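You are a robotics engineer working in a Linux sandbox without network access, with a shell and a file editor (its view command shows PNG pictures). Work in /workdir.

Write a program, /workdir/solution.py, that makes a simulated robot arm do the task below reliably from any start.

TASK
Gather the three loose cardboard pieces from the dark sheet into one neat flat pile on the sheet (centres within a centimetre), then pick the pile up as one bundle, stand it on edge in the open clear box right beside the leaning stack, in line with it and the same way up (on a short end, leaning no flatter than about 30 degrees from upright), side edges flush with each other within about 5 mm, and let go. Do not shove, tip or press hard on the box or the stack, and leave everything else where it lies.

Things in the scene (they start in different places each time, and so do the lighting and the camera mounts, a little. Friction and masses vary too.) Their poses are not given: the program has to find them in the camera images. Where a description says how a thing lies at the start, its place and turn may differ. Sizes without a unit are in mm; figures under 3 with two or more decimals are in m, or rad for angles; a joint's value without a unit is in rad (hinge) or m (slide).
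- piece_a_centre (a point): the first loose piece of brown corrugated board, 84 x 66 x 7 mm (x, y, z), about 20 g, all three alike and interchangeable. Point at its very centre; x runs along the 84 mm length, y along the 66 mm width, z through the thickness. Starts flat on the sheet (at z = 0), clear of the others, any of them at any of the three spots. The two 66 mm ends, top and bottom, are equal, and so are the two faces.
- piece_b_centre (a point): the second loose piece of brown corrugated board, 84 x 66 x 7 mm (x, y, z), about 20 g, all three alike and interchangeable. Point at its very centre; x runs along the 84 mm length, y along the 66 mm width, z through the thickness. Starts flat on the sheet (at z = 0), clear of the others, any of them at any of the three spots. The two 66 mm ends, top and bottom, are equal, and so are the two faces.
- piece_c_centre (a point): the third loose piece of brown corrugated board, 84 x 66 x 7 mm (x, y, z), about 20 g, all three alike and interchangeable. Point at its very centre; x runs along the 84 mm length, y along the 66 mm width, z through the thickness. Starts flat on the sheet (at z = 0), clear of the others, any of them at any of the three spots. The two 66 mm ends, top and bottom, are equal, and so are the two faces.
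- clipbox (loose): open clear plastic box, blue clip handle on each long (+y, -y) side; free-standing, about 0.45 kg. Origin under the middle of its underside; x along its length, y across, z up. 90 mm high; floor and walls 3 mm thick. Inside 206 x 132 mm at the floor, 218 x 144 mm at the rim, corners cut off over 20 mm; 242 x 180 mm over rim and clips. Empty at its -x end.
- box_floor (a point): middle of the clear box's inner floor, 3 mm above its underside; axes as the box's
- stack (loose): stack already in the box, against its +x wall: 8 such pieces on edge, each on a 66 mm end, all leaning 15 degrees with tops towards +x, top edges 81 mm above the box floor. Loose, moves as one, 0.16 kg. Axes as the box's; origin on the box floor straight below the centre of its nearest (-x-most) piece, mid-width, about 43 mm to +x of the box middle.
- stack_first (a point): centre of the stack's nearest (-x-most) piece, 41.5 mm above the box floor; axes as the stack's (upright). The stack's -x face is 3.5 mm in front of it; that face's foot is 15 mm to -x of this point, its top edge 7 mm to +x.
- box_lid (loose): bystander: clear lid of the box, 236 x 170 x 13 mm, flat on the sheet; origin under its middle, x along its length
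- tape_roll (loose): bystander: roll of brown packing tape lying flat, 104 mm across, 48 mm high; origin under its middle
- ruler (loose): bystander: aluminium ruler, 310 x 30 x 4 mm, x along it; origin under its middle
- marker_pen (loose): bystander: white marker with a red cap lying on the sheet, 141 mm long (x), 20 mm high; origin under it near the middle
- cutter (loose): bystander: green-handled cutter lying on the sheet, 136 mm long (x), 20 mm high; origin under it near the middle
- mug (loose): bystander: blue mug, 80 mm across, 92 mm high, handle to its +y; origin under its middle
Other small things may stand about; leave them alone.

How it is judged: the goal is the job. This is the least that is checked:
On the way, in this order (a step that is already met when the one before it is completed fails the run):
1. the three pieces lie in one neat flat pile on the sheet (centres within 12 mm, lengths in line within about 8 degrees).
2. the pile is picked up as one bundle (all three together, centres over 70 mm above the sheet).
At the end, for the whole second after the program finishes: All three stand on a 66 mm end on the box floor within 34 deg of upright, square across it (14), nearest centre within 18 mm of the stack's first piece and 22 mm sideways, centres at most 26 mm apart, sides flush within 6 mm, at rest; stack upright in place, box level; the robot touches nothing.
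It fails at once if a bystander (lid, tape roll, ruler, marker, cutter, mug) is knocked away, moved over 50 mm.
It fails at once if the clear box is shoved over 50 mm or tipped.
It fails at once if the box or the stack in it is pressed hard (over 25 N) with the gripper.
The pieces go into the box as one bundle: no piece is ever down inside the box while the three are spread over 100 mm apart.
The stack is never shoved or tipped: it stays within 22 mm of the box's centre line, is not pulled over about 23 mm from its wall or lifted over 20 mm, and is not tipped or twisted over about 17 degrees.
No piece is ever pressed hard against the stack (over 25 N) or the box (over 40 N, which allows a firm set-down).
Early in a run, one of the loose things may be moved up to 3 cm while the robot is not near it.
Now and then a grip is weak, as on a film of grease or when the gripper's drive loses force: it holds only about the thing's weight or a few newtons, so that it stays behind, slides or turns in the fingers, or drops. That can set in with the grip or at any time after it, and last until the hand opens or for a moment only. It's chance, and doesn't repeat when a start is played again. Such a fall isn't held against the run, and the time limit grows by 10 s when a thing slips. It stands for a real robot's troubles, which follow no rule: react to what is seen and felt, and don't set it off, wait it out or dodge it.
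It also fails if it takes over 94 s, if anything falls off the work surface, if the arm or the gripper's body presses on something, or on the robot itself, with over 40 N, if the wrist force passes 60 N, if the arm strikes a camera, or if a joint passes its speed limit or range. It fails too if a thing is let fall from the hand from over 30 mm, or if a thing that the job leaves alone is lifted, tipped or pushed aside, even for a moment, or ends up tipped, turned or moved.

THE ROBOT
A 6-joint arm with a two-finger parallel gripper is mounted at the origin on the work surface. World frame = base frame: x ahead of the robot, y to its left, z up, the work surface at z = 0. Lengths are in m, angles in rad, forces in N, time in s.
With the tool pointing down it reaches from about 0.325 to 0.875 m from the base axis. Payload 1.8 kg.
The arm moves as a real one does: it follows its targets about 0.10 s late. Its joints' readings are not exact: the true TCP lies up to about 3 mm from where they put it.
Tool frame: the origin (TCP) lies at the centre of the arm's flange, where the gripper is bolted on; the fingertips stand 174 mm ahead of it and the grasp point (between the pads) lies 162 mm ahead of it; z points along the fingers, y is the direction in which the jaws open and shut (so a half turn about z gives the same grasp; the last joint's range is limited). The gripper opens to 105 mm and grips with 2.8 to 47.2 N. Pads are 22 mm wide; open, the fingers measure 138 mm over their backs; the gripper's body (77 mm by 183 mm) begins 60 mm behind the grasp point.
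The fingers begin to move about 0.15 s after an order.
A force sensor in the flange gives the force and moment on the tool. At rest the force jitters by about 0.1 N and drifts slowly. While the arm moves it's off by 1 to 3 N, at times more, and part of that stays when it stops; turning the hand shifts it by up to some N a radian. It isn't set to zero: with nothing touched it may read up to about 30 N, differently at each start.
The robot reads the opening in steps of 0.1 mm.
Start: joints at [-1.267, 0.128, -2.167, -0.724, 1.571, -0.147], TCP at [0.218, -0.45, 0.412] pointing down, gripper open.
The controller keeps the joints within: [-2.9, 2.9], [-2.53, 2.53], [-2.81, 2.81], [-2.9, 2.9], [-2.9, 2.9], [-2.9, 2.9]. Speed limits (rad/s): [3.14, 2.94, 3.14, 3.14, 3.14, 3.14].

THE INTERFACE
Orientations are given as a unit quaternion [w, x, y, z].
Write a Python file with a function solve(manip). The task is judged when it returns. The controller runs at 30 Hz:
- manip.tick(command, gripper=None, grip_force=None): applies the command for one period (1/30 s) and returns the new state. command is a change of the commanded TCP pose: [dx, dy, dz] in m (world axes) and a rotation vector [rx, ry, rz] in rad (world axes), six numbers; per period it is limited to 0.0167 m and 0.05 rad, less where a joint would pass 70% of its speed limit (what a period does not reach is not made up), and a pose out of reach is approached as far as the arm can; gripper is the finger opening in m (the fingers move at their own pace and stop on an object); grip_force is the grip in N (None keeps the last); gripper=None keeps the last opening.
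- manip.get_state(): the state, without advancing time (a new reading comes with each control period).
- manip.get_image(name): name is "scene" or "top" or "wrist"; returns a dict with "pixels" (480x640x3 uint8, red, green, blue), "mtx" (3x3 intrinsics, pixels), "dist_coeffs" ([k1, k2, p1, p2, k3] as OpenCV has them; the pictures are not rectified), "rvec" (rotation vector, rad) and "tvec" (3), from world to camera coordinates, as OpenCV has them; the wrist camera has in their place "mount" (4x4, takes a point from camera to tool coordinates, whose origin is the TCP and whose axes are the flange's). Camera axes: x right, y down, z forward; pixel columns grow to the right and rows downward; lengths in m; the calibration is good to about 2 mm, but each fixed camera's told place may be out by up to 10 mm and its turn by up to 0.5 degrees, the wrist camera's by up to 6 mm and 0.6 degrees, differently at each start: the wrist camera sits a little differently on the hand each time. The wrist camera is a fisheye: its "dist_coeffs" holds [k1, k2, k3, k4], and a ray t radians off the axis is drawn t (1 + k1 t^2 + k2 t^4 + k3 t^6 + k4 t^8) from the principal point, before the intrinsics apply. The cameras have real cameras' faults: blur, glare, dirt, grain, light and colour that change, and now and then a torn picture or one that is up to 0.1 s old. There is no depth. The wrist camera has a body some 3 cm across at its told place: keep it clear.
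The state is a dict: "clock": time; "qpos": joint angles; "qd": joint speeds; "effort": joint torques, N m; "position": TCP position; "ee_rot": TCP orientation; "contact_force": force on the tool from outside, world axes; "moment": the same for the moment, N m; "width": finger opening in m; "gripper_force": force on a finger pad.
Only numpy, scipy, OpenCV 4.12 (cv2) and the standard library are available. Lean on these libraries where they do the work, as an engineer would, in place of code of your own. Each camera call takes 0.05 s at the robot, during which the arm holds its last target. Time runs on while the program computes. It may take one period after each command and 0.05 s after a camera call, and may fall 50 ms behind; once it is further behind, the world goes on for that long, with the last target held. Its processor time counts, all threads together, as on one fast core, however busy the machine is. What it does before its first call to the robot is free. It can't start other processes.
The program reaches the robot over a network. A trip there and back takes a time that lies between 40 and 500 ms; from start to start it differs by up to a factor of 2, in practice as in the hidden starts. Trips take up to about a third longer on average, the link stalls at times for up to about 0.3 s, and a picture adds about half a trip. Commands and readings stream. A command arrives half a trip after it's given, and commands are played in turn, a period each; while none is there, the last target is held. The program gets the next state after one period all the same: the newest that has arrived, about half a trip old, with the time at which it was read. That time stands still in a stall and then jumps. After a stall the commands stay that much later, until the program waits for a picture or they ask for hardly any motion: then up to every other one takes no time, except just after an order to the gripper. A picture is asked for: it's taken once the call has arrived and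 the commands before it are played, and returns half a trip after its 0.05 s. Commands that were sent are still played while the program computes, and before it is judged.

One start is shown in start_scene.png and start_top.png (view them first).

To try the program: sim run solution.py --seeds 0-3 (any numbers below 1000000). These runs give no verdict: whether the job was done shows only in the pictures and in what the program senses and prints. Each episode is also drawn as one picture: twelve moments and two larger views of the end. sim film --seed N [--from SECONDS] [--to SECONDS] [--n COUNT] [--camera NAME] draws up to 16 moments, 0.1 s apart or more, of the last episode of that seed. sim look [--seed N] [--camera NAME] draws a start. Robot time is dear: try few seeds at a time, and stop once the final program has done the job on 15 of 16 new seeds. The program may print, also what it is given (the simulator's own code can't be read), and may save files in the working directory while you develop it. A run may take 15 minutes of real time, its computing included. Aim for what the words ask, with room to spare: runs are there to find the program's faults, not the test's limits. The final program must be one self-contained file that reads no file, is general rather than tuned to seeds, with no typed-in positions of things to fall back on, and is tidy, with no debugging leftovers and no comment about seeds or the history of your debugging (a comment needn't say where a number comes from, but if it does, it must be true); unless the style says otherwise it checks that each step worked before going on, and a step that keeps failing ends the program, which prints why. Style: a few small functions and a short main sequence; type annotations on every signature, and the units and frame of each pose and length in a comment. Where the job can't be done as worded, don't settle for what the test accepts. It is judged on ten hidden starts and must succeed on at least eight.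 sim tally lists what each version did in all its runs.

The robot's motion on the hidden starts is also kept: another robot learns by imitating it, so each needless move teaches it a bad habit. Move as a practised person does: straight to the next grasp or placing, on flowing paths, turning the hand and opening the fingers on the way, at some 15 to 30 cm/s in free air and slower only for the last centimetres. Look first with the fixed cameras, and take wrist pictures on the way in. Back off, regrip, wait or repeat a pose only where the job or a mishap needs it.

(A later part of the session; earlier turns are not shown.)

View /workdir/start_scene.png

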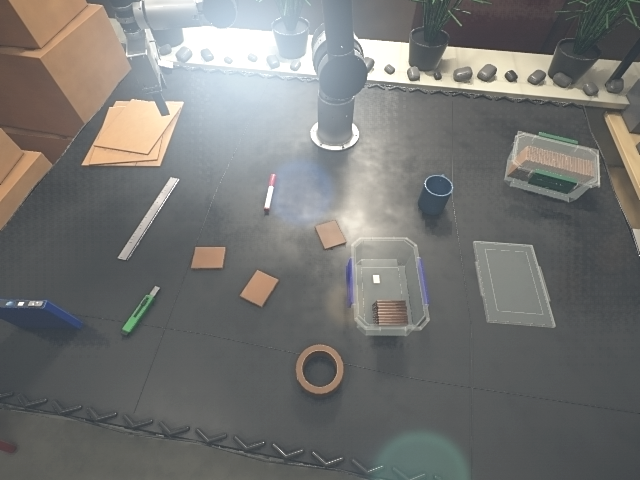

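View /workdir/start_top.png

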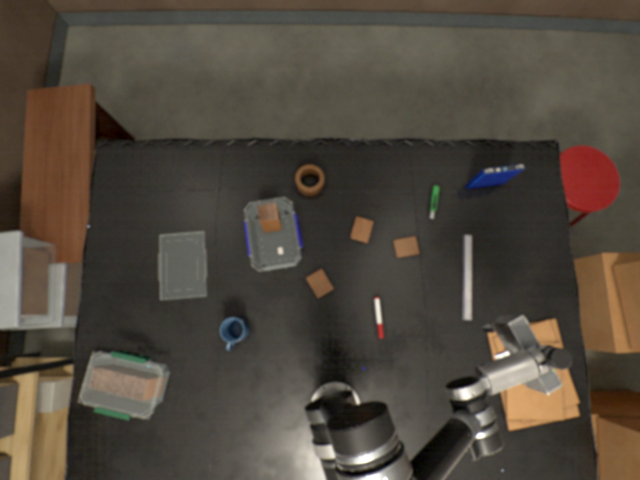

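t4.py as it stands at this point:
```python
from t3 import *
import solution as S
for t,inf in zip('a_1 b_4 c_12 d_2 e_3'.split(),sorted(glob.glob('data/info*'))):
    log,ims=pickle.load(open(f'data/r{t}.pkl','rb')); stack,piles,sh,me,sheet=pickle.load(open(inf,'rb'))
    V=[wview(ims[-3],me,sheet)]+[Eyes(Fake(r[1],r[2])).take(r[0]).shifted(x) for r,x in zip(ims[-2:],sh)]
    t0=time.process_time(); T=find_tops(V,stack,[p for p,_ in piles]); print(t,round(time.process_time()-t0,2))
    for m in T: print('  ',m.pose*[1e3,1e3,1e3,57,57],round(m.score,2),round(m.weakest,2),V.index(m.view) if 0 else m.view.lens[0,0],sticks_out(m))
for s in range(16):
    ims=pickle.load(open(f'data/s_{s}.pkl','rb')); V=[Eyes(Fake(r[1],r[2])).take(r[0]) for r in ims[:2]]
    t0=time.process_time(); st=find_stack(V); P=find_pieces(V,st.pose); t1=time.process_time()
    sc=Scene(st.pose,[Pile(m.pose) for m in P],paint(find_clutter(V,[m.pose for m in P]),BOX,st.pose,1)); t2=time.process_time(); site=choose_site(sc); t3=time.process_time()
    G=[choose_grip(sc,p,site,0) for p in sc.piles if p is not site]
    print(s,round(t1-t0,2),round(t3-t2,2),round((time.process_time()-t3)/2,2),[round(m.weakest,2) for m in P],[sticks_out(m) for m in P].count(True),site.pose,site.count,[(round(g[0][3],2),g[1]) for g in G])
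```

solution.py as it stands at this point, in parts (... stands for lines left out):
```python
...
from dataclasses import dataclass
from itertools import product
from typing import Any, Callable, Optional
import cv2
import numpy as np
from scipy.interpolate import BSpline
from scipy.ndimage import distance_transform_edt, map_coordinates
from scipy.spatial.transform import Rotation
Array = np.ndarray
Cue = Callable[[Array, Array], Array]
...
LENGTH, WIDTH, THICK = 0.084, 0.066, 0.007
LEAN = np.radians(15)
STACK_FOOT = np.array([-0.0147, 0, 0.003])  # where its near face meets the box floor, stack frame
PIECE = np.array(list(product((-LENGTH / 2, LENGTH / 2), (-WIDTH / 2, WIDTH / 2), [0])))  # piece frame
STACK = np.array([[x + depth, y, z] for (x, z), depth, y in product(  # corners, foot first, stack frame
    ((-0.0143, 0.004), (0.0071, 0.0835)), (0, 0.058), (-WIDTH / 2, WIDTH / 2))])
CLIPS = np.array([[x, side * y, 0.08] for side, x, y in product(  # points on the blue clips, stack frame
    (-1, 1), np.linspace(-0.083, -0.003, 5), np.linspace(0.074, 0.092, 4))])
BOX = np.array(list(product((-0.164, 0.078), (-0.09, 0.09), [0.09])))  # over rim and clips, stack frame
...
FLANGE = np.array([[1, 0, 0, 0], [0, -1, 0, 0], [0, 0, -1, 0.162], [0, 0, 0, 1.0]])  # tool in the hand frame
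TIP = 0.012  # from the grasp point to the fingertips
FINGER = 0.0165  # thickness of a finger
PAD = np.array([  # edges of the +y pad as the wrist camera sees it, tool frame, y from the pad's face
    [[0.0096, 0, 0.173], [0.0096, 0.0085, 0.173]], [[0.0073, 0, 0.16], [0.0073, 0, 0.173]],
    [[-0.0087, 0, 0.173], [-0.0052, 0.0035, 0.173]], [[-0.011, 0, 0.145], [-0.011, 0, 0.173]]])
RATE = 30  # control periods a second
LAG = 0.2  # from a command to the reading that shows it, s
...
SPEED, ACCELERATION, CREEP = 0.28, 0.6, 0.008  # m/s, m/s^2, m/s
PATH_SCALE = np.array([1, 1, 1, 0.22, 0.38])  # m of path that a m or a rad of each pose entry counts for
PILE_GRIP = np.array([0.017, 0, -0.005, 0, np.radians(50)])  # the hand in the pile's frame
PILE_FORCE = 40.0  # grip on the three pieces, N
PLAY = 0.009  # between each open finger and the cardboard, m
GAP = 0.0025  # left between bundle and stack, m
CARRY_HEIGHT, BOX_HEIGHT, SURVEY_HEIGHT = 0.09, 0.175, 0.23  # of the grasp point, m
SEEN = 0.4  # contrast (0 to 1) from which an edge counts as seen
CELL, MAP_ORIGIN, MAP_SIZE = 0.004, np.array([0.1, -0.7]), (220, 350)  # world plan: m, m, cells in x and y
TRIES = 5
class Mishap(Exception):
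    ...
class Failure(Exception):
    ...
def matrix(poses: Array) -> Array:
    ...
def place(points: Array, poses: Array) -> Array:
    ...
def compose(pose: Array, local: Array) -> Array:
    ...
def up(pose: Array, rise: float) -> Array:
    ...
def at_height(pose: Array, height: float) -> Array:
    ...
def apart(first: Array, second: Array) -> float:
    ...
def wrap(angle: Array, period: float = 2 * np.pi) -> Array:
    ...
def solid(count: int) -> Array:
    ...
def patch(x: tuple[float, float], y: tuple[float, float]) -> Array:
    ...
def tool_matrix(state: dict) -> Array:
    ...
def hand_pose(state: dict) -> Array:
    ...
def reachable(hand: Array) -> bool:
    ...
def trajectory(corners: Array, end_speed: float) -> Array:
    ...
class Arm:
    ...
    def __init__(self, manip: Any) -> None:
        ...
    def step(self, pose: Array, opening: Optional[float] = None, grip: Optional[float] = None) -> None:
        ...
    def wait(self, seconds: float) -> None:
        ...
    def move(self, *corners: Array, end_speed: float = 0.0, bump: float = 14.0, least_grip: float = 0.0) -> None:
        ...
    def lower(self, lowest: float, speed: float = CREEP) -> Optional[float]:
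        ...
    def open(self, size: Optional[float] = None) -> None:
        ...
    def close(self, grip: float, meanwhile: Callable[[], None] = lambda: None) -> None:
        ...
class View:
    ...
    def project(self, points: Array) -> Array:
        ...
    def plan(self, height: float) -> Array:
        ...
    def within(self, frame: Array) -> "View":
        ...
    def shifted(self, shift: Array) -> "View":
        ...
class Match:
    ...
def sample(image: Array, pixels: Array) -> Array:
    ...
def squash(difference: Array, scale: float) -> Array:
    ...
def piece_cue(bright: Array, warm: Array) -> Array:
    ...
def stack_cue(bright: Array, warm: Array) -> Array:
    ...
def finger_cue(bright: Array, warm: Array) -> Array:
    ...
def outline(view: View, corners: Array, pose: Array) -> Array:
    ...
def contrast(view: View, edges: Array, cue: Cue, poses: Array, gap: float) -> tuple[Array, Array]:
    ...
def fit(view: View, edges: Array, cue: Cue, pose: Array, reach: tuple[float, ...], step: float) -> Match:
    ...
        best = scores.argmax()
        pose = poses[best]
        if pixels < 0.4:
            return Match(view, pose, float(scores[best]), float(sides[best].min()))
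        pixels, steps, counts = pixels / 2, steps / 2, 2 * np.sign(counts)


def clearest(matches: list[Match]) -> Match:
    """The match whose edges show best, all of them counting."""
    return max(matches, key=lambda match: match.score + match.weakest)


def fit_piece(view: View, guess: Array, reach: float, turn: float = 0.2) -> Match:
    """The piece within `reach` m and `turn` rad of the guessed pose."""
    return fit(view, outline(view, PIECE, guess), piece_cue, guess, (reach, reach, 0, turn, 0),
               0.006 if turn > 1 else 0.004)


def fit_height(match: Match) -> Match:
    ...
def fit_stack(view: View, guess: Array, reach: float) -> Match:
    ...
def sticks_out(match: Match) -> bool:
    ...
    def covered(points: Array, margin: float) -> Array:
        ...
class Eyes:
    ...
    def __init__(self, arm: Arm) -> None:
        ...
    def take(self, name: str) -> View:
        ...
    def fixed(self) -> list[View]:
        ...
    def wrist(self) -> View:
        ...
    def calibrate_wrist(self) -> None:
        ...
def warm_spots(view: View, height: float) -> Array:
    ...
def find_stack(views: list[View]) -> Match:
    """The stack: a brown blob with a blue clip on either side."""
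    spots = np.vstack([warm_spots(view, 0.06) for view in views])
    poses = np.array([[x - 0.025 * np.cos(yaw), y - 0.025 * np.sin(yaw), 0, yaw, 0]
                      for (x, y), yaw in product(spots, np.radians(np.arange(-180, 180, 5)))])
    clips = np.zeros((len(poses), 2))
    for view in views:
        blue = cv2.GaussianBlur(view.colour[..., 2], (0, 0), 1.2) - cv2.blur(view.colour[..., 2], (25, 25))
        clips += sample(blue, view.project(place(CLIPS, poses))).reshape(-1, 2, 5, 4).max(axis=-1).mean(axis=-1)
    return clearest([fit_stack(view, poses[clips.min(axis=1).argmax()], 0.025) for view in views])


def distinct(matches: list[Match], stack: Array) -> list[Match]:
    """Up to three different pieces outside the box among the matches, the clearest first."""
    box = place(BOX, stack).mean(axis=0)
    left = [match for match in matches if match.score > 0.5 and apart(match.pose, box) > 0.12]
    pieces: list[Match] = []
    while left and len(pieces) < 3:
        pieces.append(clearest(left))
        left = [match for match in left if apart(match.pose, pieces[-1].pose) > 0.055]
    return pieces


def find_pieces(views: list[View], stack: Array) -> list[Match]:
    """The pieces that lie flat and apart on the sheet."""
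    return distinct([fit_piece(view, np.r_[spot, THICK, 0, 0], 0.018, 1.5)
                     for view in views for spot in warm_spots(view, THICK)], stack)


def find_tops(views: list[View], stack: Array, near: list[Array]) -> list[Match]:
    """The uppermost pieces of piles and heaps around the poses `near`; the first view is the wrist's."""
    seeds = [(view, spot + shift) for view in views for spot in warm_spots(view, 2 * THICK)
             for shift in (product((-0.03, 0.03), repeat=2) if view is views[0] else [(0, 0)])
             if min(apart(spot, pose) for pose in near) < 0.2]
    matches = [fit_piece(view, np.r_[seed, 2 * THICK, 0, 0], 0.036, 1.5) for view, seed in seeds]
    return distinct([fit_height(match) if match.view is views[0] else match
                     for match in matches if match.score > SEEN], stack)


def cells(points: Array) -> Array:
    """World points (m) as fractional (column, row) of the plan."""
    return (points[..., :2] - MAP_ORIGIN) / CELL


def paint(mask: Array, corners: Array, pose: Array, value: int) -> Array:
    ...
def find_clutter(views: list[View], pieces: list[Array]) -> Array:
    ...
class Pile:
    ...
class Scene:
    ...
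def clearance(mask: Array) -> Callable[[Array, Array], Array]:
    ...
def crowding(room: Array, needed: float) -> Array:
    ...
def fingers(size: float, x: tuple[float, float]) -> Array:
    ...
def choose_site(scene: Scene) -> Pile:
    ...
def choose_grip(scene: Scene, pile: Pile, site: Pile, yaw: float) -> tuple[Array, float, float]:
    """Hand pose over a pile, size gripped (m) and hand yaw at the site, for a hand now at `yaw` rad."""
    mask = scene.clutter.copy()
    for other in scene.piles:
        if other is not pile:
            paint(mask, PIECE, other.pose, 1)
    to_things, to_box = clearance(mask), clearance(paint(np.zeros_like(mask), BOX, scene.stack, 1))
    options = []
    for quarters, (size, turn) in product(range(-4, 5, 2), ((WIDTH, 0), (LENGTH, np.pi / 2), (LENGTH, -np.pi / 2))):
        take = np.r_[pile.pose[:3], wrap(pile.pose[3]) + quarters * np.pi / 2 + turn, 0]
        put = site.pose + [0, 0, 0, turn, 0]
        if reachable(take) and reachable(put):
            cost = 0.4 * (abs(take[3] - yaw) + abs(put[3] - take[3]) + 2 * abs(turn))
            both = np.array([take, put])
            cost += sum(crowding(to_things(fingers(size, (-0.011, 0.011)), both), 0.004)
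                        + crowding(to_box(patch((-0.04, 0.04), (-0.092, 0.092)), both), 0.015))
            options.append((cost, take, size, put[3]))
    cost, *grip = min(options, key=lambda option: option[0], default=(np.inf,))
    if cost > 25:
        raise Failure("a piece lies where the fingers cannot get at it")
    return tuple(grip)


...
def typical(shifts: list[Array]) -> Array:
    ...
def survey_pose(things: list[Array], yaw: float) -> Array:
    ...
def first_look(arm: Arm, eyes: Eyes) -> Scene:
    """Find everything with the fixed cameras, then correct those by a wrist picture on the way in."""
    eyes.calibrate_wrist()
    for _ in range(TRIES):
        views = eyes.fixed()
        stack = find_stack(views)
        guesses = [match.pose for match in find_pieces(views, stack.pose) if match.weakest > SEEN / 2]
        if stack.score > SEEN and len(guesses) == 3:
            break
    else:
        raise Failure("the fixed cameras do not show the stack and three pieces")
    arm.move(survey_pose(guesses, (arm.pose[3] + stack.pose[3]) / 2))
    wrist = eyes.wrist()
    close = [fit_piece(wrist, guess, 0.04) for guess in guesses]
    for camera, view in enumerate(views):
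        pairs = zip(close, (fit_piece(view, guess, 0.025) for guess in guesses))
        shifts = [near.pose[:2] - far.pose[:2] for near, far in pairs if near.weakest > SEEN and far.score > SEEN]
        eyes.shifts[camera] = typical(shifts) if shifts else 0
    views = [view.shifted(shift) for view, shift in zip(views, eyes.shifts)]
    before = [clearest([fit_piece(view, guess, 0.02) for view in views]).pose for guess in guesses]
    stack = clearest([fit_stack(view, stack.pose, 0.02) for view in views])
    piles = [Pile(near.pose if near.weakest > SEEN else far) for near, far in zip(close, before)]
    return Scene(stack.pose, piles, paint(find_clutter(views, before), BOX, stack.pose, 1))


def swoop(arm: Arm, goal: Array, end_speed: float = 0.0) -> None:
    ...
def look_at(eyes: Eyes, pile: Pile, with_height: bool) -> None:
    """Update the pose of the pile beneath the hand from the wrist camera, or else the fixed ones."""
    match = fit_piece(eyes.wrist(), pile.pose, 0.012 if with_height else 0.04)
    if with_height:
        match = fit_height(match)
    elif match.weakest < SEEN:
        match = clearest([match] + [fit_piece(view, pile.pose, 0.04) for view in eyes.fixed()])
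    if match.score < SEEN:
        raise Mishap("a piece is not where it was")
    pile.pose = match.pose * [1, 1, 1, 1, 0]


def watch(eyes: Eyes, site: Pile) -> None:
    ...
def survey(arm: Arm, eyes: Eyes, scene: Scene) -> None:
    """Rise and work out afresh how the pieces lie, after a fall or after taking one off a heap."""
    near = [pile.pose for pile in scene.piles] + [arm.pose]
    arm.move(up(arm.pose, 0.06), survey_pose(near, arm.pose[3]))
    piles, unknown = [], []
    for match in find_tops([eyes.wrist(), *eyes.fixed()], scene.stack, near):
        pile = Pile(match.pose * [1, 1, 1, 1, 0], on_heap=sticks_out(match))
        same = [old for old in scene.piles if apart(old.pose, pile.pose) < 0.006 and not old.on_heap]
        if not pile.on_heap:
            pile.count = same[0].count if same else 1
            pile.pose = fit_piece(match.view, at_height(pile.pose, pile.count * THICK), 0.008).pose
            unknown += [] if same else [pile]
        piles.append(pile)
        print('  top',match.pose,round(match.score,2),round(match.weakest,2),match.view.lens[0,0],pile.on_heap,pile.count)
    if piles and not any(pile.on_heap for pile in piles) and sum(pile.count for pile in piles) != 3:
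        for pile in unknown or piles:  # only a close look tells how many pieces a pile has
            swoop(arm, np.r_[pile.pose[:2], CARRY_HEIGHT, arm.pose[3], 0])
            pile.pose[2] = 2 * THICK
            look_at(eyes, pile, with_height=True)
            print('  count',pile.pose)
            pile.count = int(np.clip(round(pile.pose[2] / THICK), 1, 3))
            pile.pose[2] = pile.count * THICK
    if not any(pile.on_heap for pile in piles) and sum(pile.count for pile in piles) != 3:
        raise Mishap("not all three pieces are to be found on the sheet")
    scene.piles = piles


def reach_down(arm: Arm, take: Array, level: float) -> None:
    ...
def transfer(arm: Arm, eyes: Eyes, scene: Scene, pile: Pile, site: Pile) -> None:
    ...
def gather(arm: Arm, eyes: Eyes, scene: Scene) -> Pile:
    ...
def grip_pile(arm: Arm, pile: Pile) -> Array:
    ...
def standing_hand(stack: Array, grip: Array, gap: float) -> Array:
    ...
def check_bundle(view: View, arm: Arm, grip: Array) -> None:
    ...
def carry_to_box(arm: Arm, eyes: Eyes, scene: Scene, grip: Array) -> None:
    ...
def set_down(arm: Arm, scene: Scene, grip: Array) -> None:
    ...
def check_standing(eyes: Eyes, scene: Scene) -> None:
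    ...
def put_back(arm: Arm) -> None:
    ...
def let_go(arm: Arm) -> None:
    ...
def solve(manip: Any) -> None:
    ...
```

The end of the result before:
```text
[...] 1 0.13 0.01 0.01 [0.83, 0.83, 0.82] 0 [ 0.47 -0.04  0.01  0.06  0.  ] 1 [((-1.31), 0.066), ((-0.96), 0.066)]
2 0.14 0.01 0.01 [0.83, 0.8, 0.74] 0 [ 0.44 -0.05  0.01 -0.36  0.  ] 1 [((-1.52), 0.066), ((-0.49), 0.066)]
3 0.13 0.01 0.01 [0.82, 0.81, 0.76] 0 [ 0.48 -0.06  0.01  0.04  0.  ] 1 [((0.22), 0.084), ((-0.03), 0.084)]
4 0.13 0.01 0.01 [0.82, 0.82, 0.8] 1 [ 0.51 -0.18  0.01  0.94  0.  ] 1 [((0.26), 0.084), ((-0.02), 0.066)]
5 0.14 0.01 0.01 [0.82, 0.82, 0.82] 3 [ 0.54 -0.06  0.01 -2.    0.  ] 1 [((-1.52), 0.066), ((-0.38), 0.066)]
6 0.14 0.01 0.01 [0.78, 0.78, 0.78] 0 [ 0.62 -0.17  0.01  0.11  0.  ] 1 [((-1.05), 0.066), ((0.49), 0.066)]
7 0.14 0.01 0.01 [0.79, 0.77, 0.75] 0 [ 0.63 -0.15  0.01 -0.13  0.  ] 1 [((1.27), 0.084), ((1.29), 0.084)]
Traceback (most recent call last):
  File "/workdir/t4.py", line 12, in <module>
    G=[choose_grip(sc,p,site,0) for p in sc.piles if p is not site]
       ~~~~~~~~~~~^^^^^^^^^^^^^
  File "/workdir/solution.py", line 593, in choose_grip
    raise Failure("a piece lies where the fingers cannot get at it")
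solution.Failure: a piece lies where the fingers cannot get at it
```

```bash
cd /workdir; python - <<'E'
s=open('solution.py').read()
def rep(a,b):
    global s
    assert s.count(a)==1,a
    s=s.replace(a,b)
def between(a,b,new):
    global s
    i=s.index(a); j=s.index(b,i) if b else len(s); s=s[:i]+new+s[j:]
between('def distinct(','def cells(','''def distinct(matches: list[Match], stack: Array) -> list[Match]:
    """The first three of the matches that are different pieces outside the box."""
    box = place(BOX, stack).mean(axis=0)
    pieces: list[Match] = []
    for match in matches:
        if apart(match.pose, box) > 0.12 and all(apart(match.pose, piece.pose) > 0.055 for piece in pieces):
            pieces.append(match)
    return pieces[:3]


def find_flat(views: list[View], least: float) -> list[Match]:
    """Pieces taken to lie on the sheet, with every edge's contrast over `least`; the clearest first."""
    matches = [fit_piece(view, np.r_[spot, THICK, 0, 0], 0.018, 1.5)
               for view in views for spot in warm_spots(view, THICK)]
    return sorted((match for match in matches if match.weakest > least), key=clarity, reverse=True)


def find_tops(wrist: View) -> list[Match]:
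    """Pieces at any height, even askew on others, in a wrist picture; the clearest first."""
    rough = [fit_piece(wrist, np.r_[spot + shift, 2 * THICK, 0, 0], 0.036, 1.5)
             for spot in warm_spots(wrist, 2 * THICK)[:5] for shift in product((-0.03, 0.03), repeat=2)]
    matches = [fit_height(match) for match in rough if match.score > SEEN]
    return sorted((match for match in matches if match.score > 0.55), key=clarity, reverse=True)


''')
between('def clearest(','def fit_piece(','''def clarity(match: Match) -> float:
    """How well a match's edges show, all of them counting."""
    return match.score + match.weakest


''')
rep('clearest([fit_stack(view, poses[clips.min(axis=1).argmax()], 0.025) for view in views])','max((fit_stack(view, poses[clips.min(axis=1).argmax()], 0.025) for view in views), key=clarity)')
rep('[match.pose for match in find_pieces(views, stack.pose) if match.weakest > SEEN / 2]','[match.pose for match in distinct(find_flat(views, SEEN / 2), stack.pose)]')
rep('clearest([fit_piece(view, guess, 0.02) for view in views]).pose','max((fit_piece(view, guess, 0.02) for view in views), key=clarity).pose')
rep('clearest([fit_stack(view, stack.pose, 0.02) for view in views])','max((fit_stack(view, stack.pose, 0.02) for view in views), key=clarity)')
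rep('clearest([match] + [fit_piece(view, pile.pose, 0.04) for view in eyes.fixed()])','max([match] + [fit_piece(view, pile.pose, 0.04) for view in eyes.fixed()], key=clarity)')
rep('''    piles, unknown = [], []
    for match in find_tops([eyes.wrist(), *eyes.fixed()], scene.stack, near):
        pile = Pile(match.pose * [1, 1, 1, 1, 0], on_heap=sticks_out(match))
        same = [old for old in scene.piles if apart(old.pose, pile.pose) < 0.006 and not old.on_heap]
''','''    wrist, piles, unknown = eyes.wrist(), [], []
    for match in distinct(find_tops(wrist) + find_flat(eyes.fixed(), 0.55), scene.stack):
        pile = Pile(match.pose * [1, 1, 1, 1, 0], on_heap=match.view is wrist and sticks_out(match))
        same = [old for old in scene.piles if apart(old.pose, pile.pose) < 0.008 and not old.on_heap]
''')
between('    mask = scene.clutter.copy()','    options = []','''    mask = scene.clutter.copy()
    for other in scene.piles:
        if other is not pile and other is not site:
            paint(mask, PIECE, other.pose, 1)
    at_site = clearance(mask)
    at_pile = clearance(paint(mask, PIECE, site.pose, 1)) if site.count else at_site
    to_box = clearance(paint(np.zeros_like(mask), BOX, scene.stack, 1))
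''')
between('            both = np.array','            options.append((cost','''            for pose, to_things in ((take, at_pile), (put, at_site)):
                cost += crowding(to_things(fingers(size, (-0.011, 0.011)), pose), 0.004)
                cost += crowding(to_box(patch((-0.04, 0.04), (-0.092, 0.092)), pose), 0.015)
''')
open('solution.py','w').write(s)
t=open('t4.py').read()
t=t.replace("find_tops(V,stack,[p for p,_ in piles])","distinct(find_tops(V[0])+find_flat(V[1:],.55),stack)").replace("find_pieces(V,st.pose)","distinct(find_flat(V,.2),st.pose)")
t=t.replace("    G=[choose_grip(sc,p,site,0) for p in sc.piles if p is not site]","""    img=cv2.resize(sc.clutter*255,None,fx=3,fy=3,interpolation=0); img=cv2.cvtColor(img,8)
    def dots(pts,pose,c):
        for u in cells(place(pts,pose)): cv2.circle(img,tuple(((u+.5)*3).astype(int)),1,c,-1)
    for p in sc.piles: dots(patch((-.042,.042),(-.033,.033)),p.pose,(0,120,255))
    dots(np.vstack([fingers(WIDTH, (-0.012, 0.07)),patch((0.07, 0.14), (-0.092, 0.092)), patch((0.14, 0.195), (-0.05, 0))]),site.pose,(0,255,0))
    try: G=[choose_grip(sc,p,site,0) for p in sc.piles if p is not site]
    except Failure: G=[]
    for g in G: dots(fingers(g[1],(-.011,.011)),g[0],(255,100,0))
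    tiles.append(img.transpose(1,0,2)[::-1,::-1][60:520,330:810])""").replace("for s in range(16):","tiles=[]\nfor s in range(16):")
t+="cv2.imwrite('m.png',np.vstack([np.hstack(tiles[i:i+4]) for i in range(0,16,4)]))\n"
open('t4.py','w').write(t)
E
OMP_NUM_THREADS=1 python t4.py | sed 's/np.float64//g'
```

View /workdir/m.png

```text
a_1 0.75
   [ 645.69 -232.94    9.31  -53.97   -1.07] 0.75 0.71 419.3 False
   [462.25 -40.37  16.81   3.21   0.  ] 0.73 0.69 419.3 False
b_4 0.58
   [ 507.63 -119.19   21.97   49.16   -1.6 ] 0.69 0.64 419.3 True
c_12 0.59
   [433.69 -11.37  14.   -25.12  -6.41] 0.67 0.49 419.3 True
d_2 0.58
   [499.31 -99.62  16.34 -26.72   1.6 ] 0.65 0.41 419.3 True
e_3 0.57
   [488.06 -53.25  23.84   2.67   2.67] 0.74 0.72 419.3 False
0 0.15 0.01 0.01 [0.78, 0.76, 0.76] 0 [ 0.61 -0.12  0.01 -0.47  0.  ] 1 [((-0.69), 0.066), ((-0.43), 0.066)]
1 0.15 0.01 0.01 [0.83, 0.83, 0.82] 0 [ 0.47 -0.04  0.01  0.06  0.  ] 1 [((-1.31), 0.066), ((-0.96), 0.066)]
2 0.14 0.01 0.01 [0.83, 0.8, 0.74] 0 [ 0.44 -0.05  0.01 -0.36  0.  ] 1 [((-1.52), 0.066), ((-0.49), 0.066)]
3 0.14 0.01 0.01 [0.82, 0.81, 0.76] 0 [ 0.48 -0.06  0.01  0.04  0.  ] 1 [((-1.35), 0.066), ((1.54), 0.066)]
4 0.14 0.01 0.01 [0.82, 0.82, 0.8] 1 [ 0.51 -0.18  0.01  0.94  0.  ] 1 [((-1.31), 0.066), ((-0.02), 0.066)]
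5 0.14 0.01 0.01 [0.82, 0.82, 0.82] 3 [ 0.54 -0.06  0.01 -2.    0.  ] 1 [((-1.52), 0.066), ((-0.38), 0.066)]
6 0.14 0.01 0.01 [0.78, 0.78, 0.78] 0 [ 0.62 -0.17  0.01  0.11  0.  ] 1 [((-1.05), 0.066), ((0.49), 0.066)]
7 0.14 0.01 0.01 [0.79, 0.77, 0.75] 0 [ 0.63 -0.15  0.01 -0.13  0.  ] 1 [((-0.3), 0.066), ((-0.28), 0.066)]
8 0.15 0.01 0.0 [0.74, 0.74, 0.71] 2 [ 0.34  0.02  0.   -0.38  0.  ] 0 []
9 0.15 0.01 0.01 [0.83, 0.8, 0.8] 2 [ 0.42 -0.    0.01 -0.6   0.  ] 1 [((-0.13), 0.066), ((-0.83), 0.066)]
10 0.14 0.01 0.01 [0.81, 0.81, 0.77] 0 [ 0.47 -0.07  0.01 -0.23  0.  ] 1 [((-0.26), 0.066), ((-0.26), 0.066)]
11 0.14 0.01 0.01 [0.82, 0.79, 0.75] 1 [ 0.39 -0.16  0.01  0.39  0.  ] 1 [((1.75), 0.066), ((0.02), 0.066)]
12 0.13 0.01 0.01 [0.83, 0.82, 0.82] 0 [ 0.47 -0.06  0.01  0.06  0.  ] 1 [((-1.42), 0.066), ((-1.03), 0.066)]
13 0.14 0.01 0.01 [0.82, 0.82, 0.77] 1 [ 0.41 -0.16  0.01 -1.6   0.  ] 1 [((1.2), 0.084), ((-1.14), 0.084)]
14 0.14 0.01 0.01 [0.82, 0.8, 0.8] 3 [ 0.45 -0.25  0.01  0.62  0.  ] 1 [((-0.45), 0.066), ((-0.6), 0.066)]
15 0.13 0.01 0.01 [0.8, 0.79, 0.77] 0 [ 0.65 -0.12  0.01 -1.03  0.  ] 1 [((-1.31), 0.066), ((0.49), 0.066)]
```

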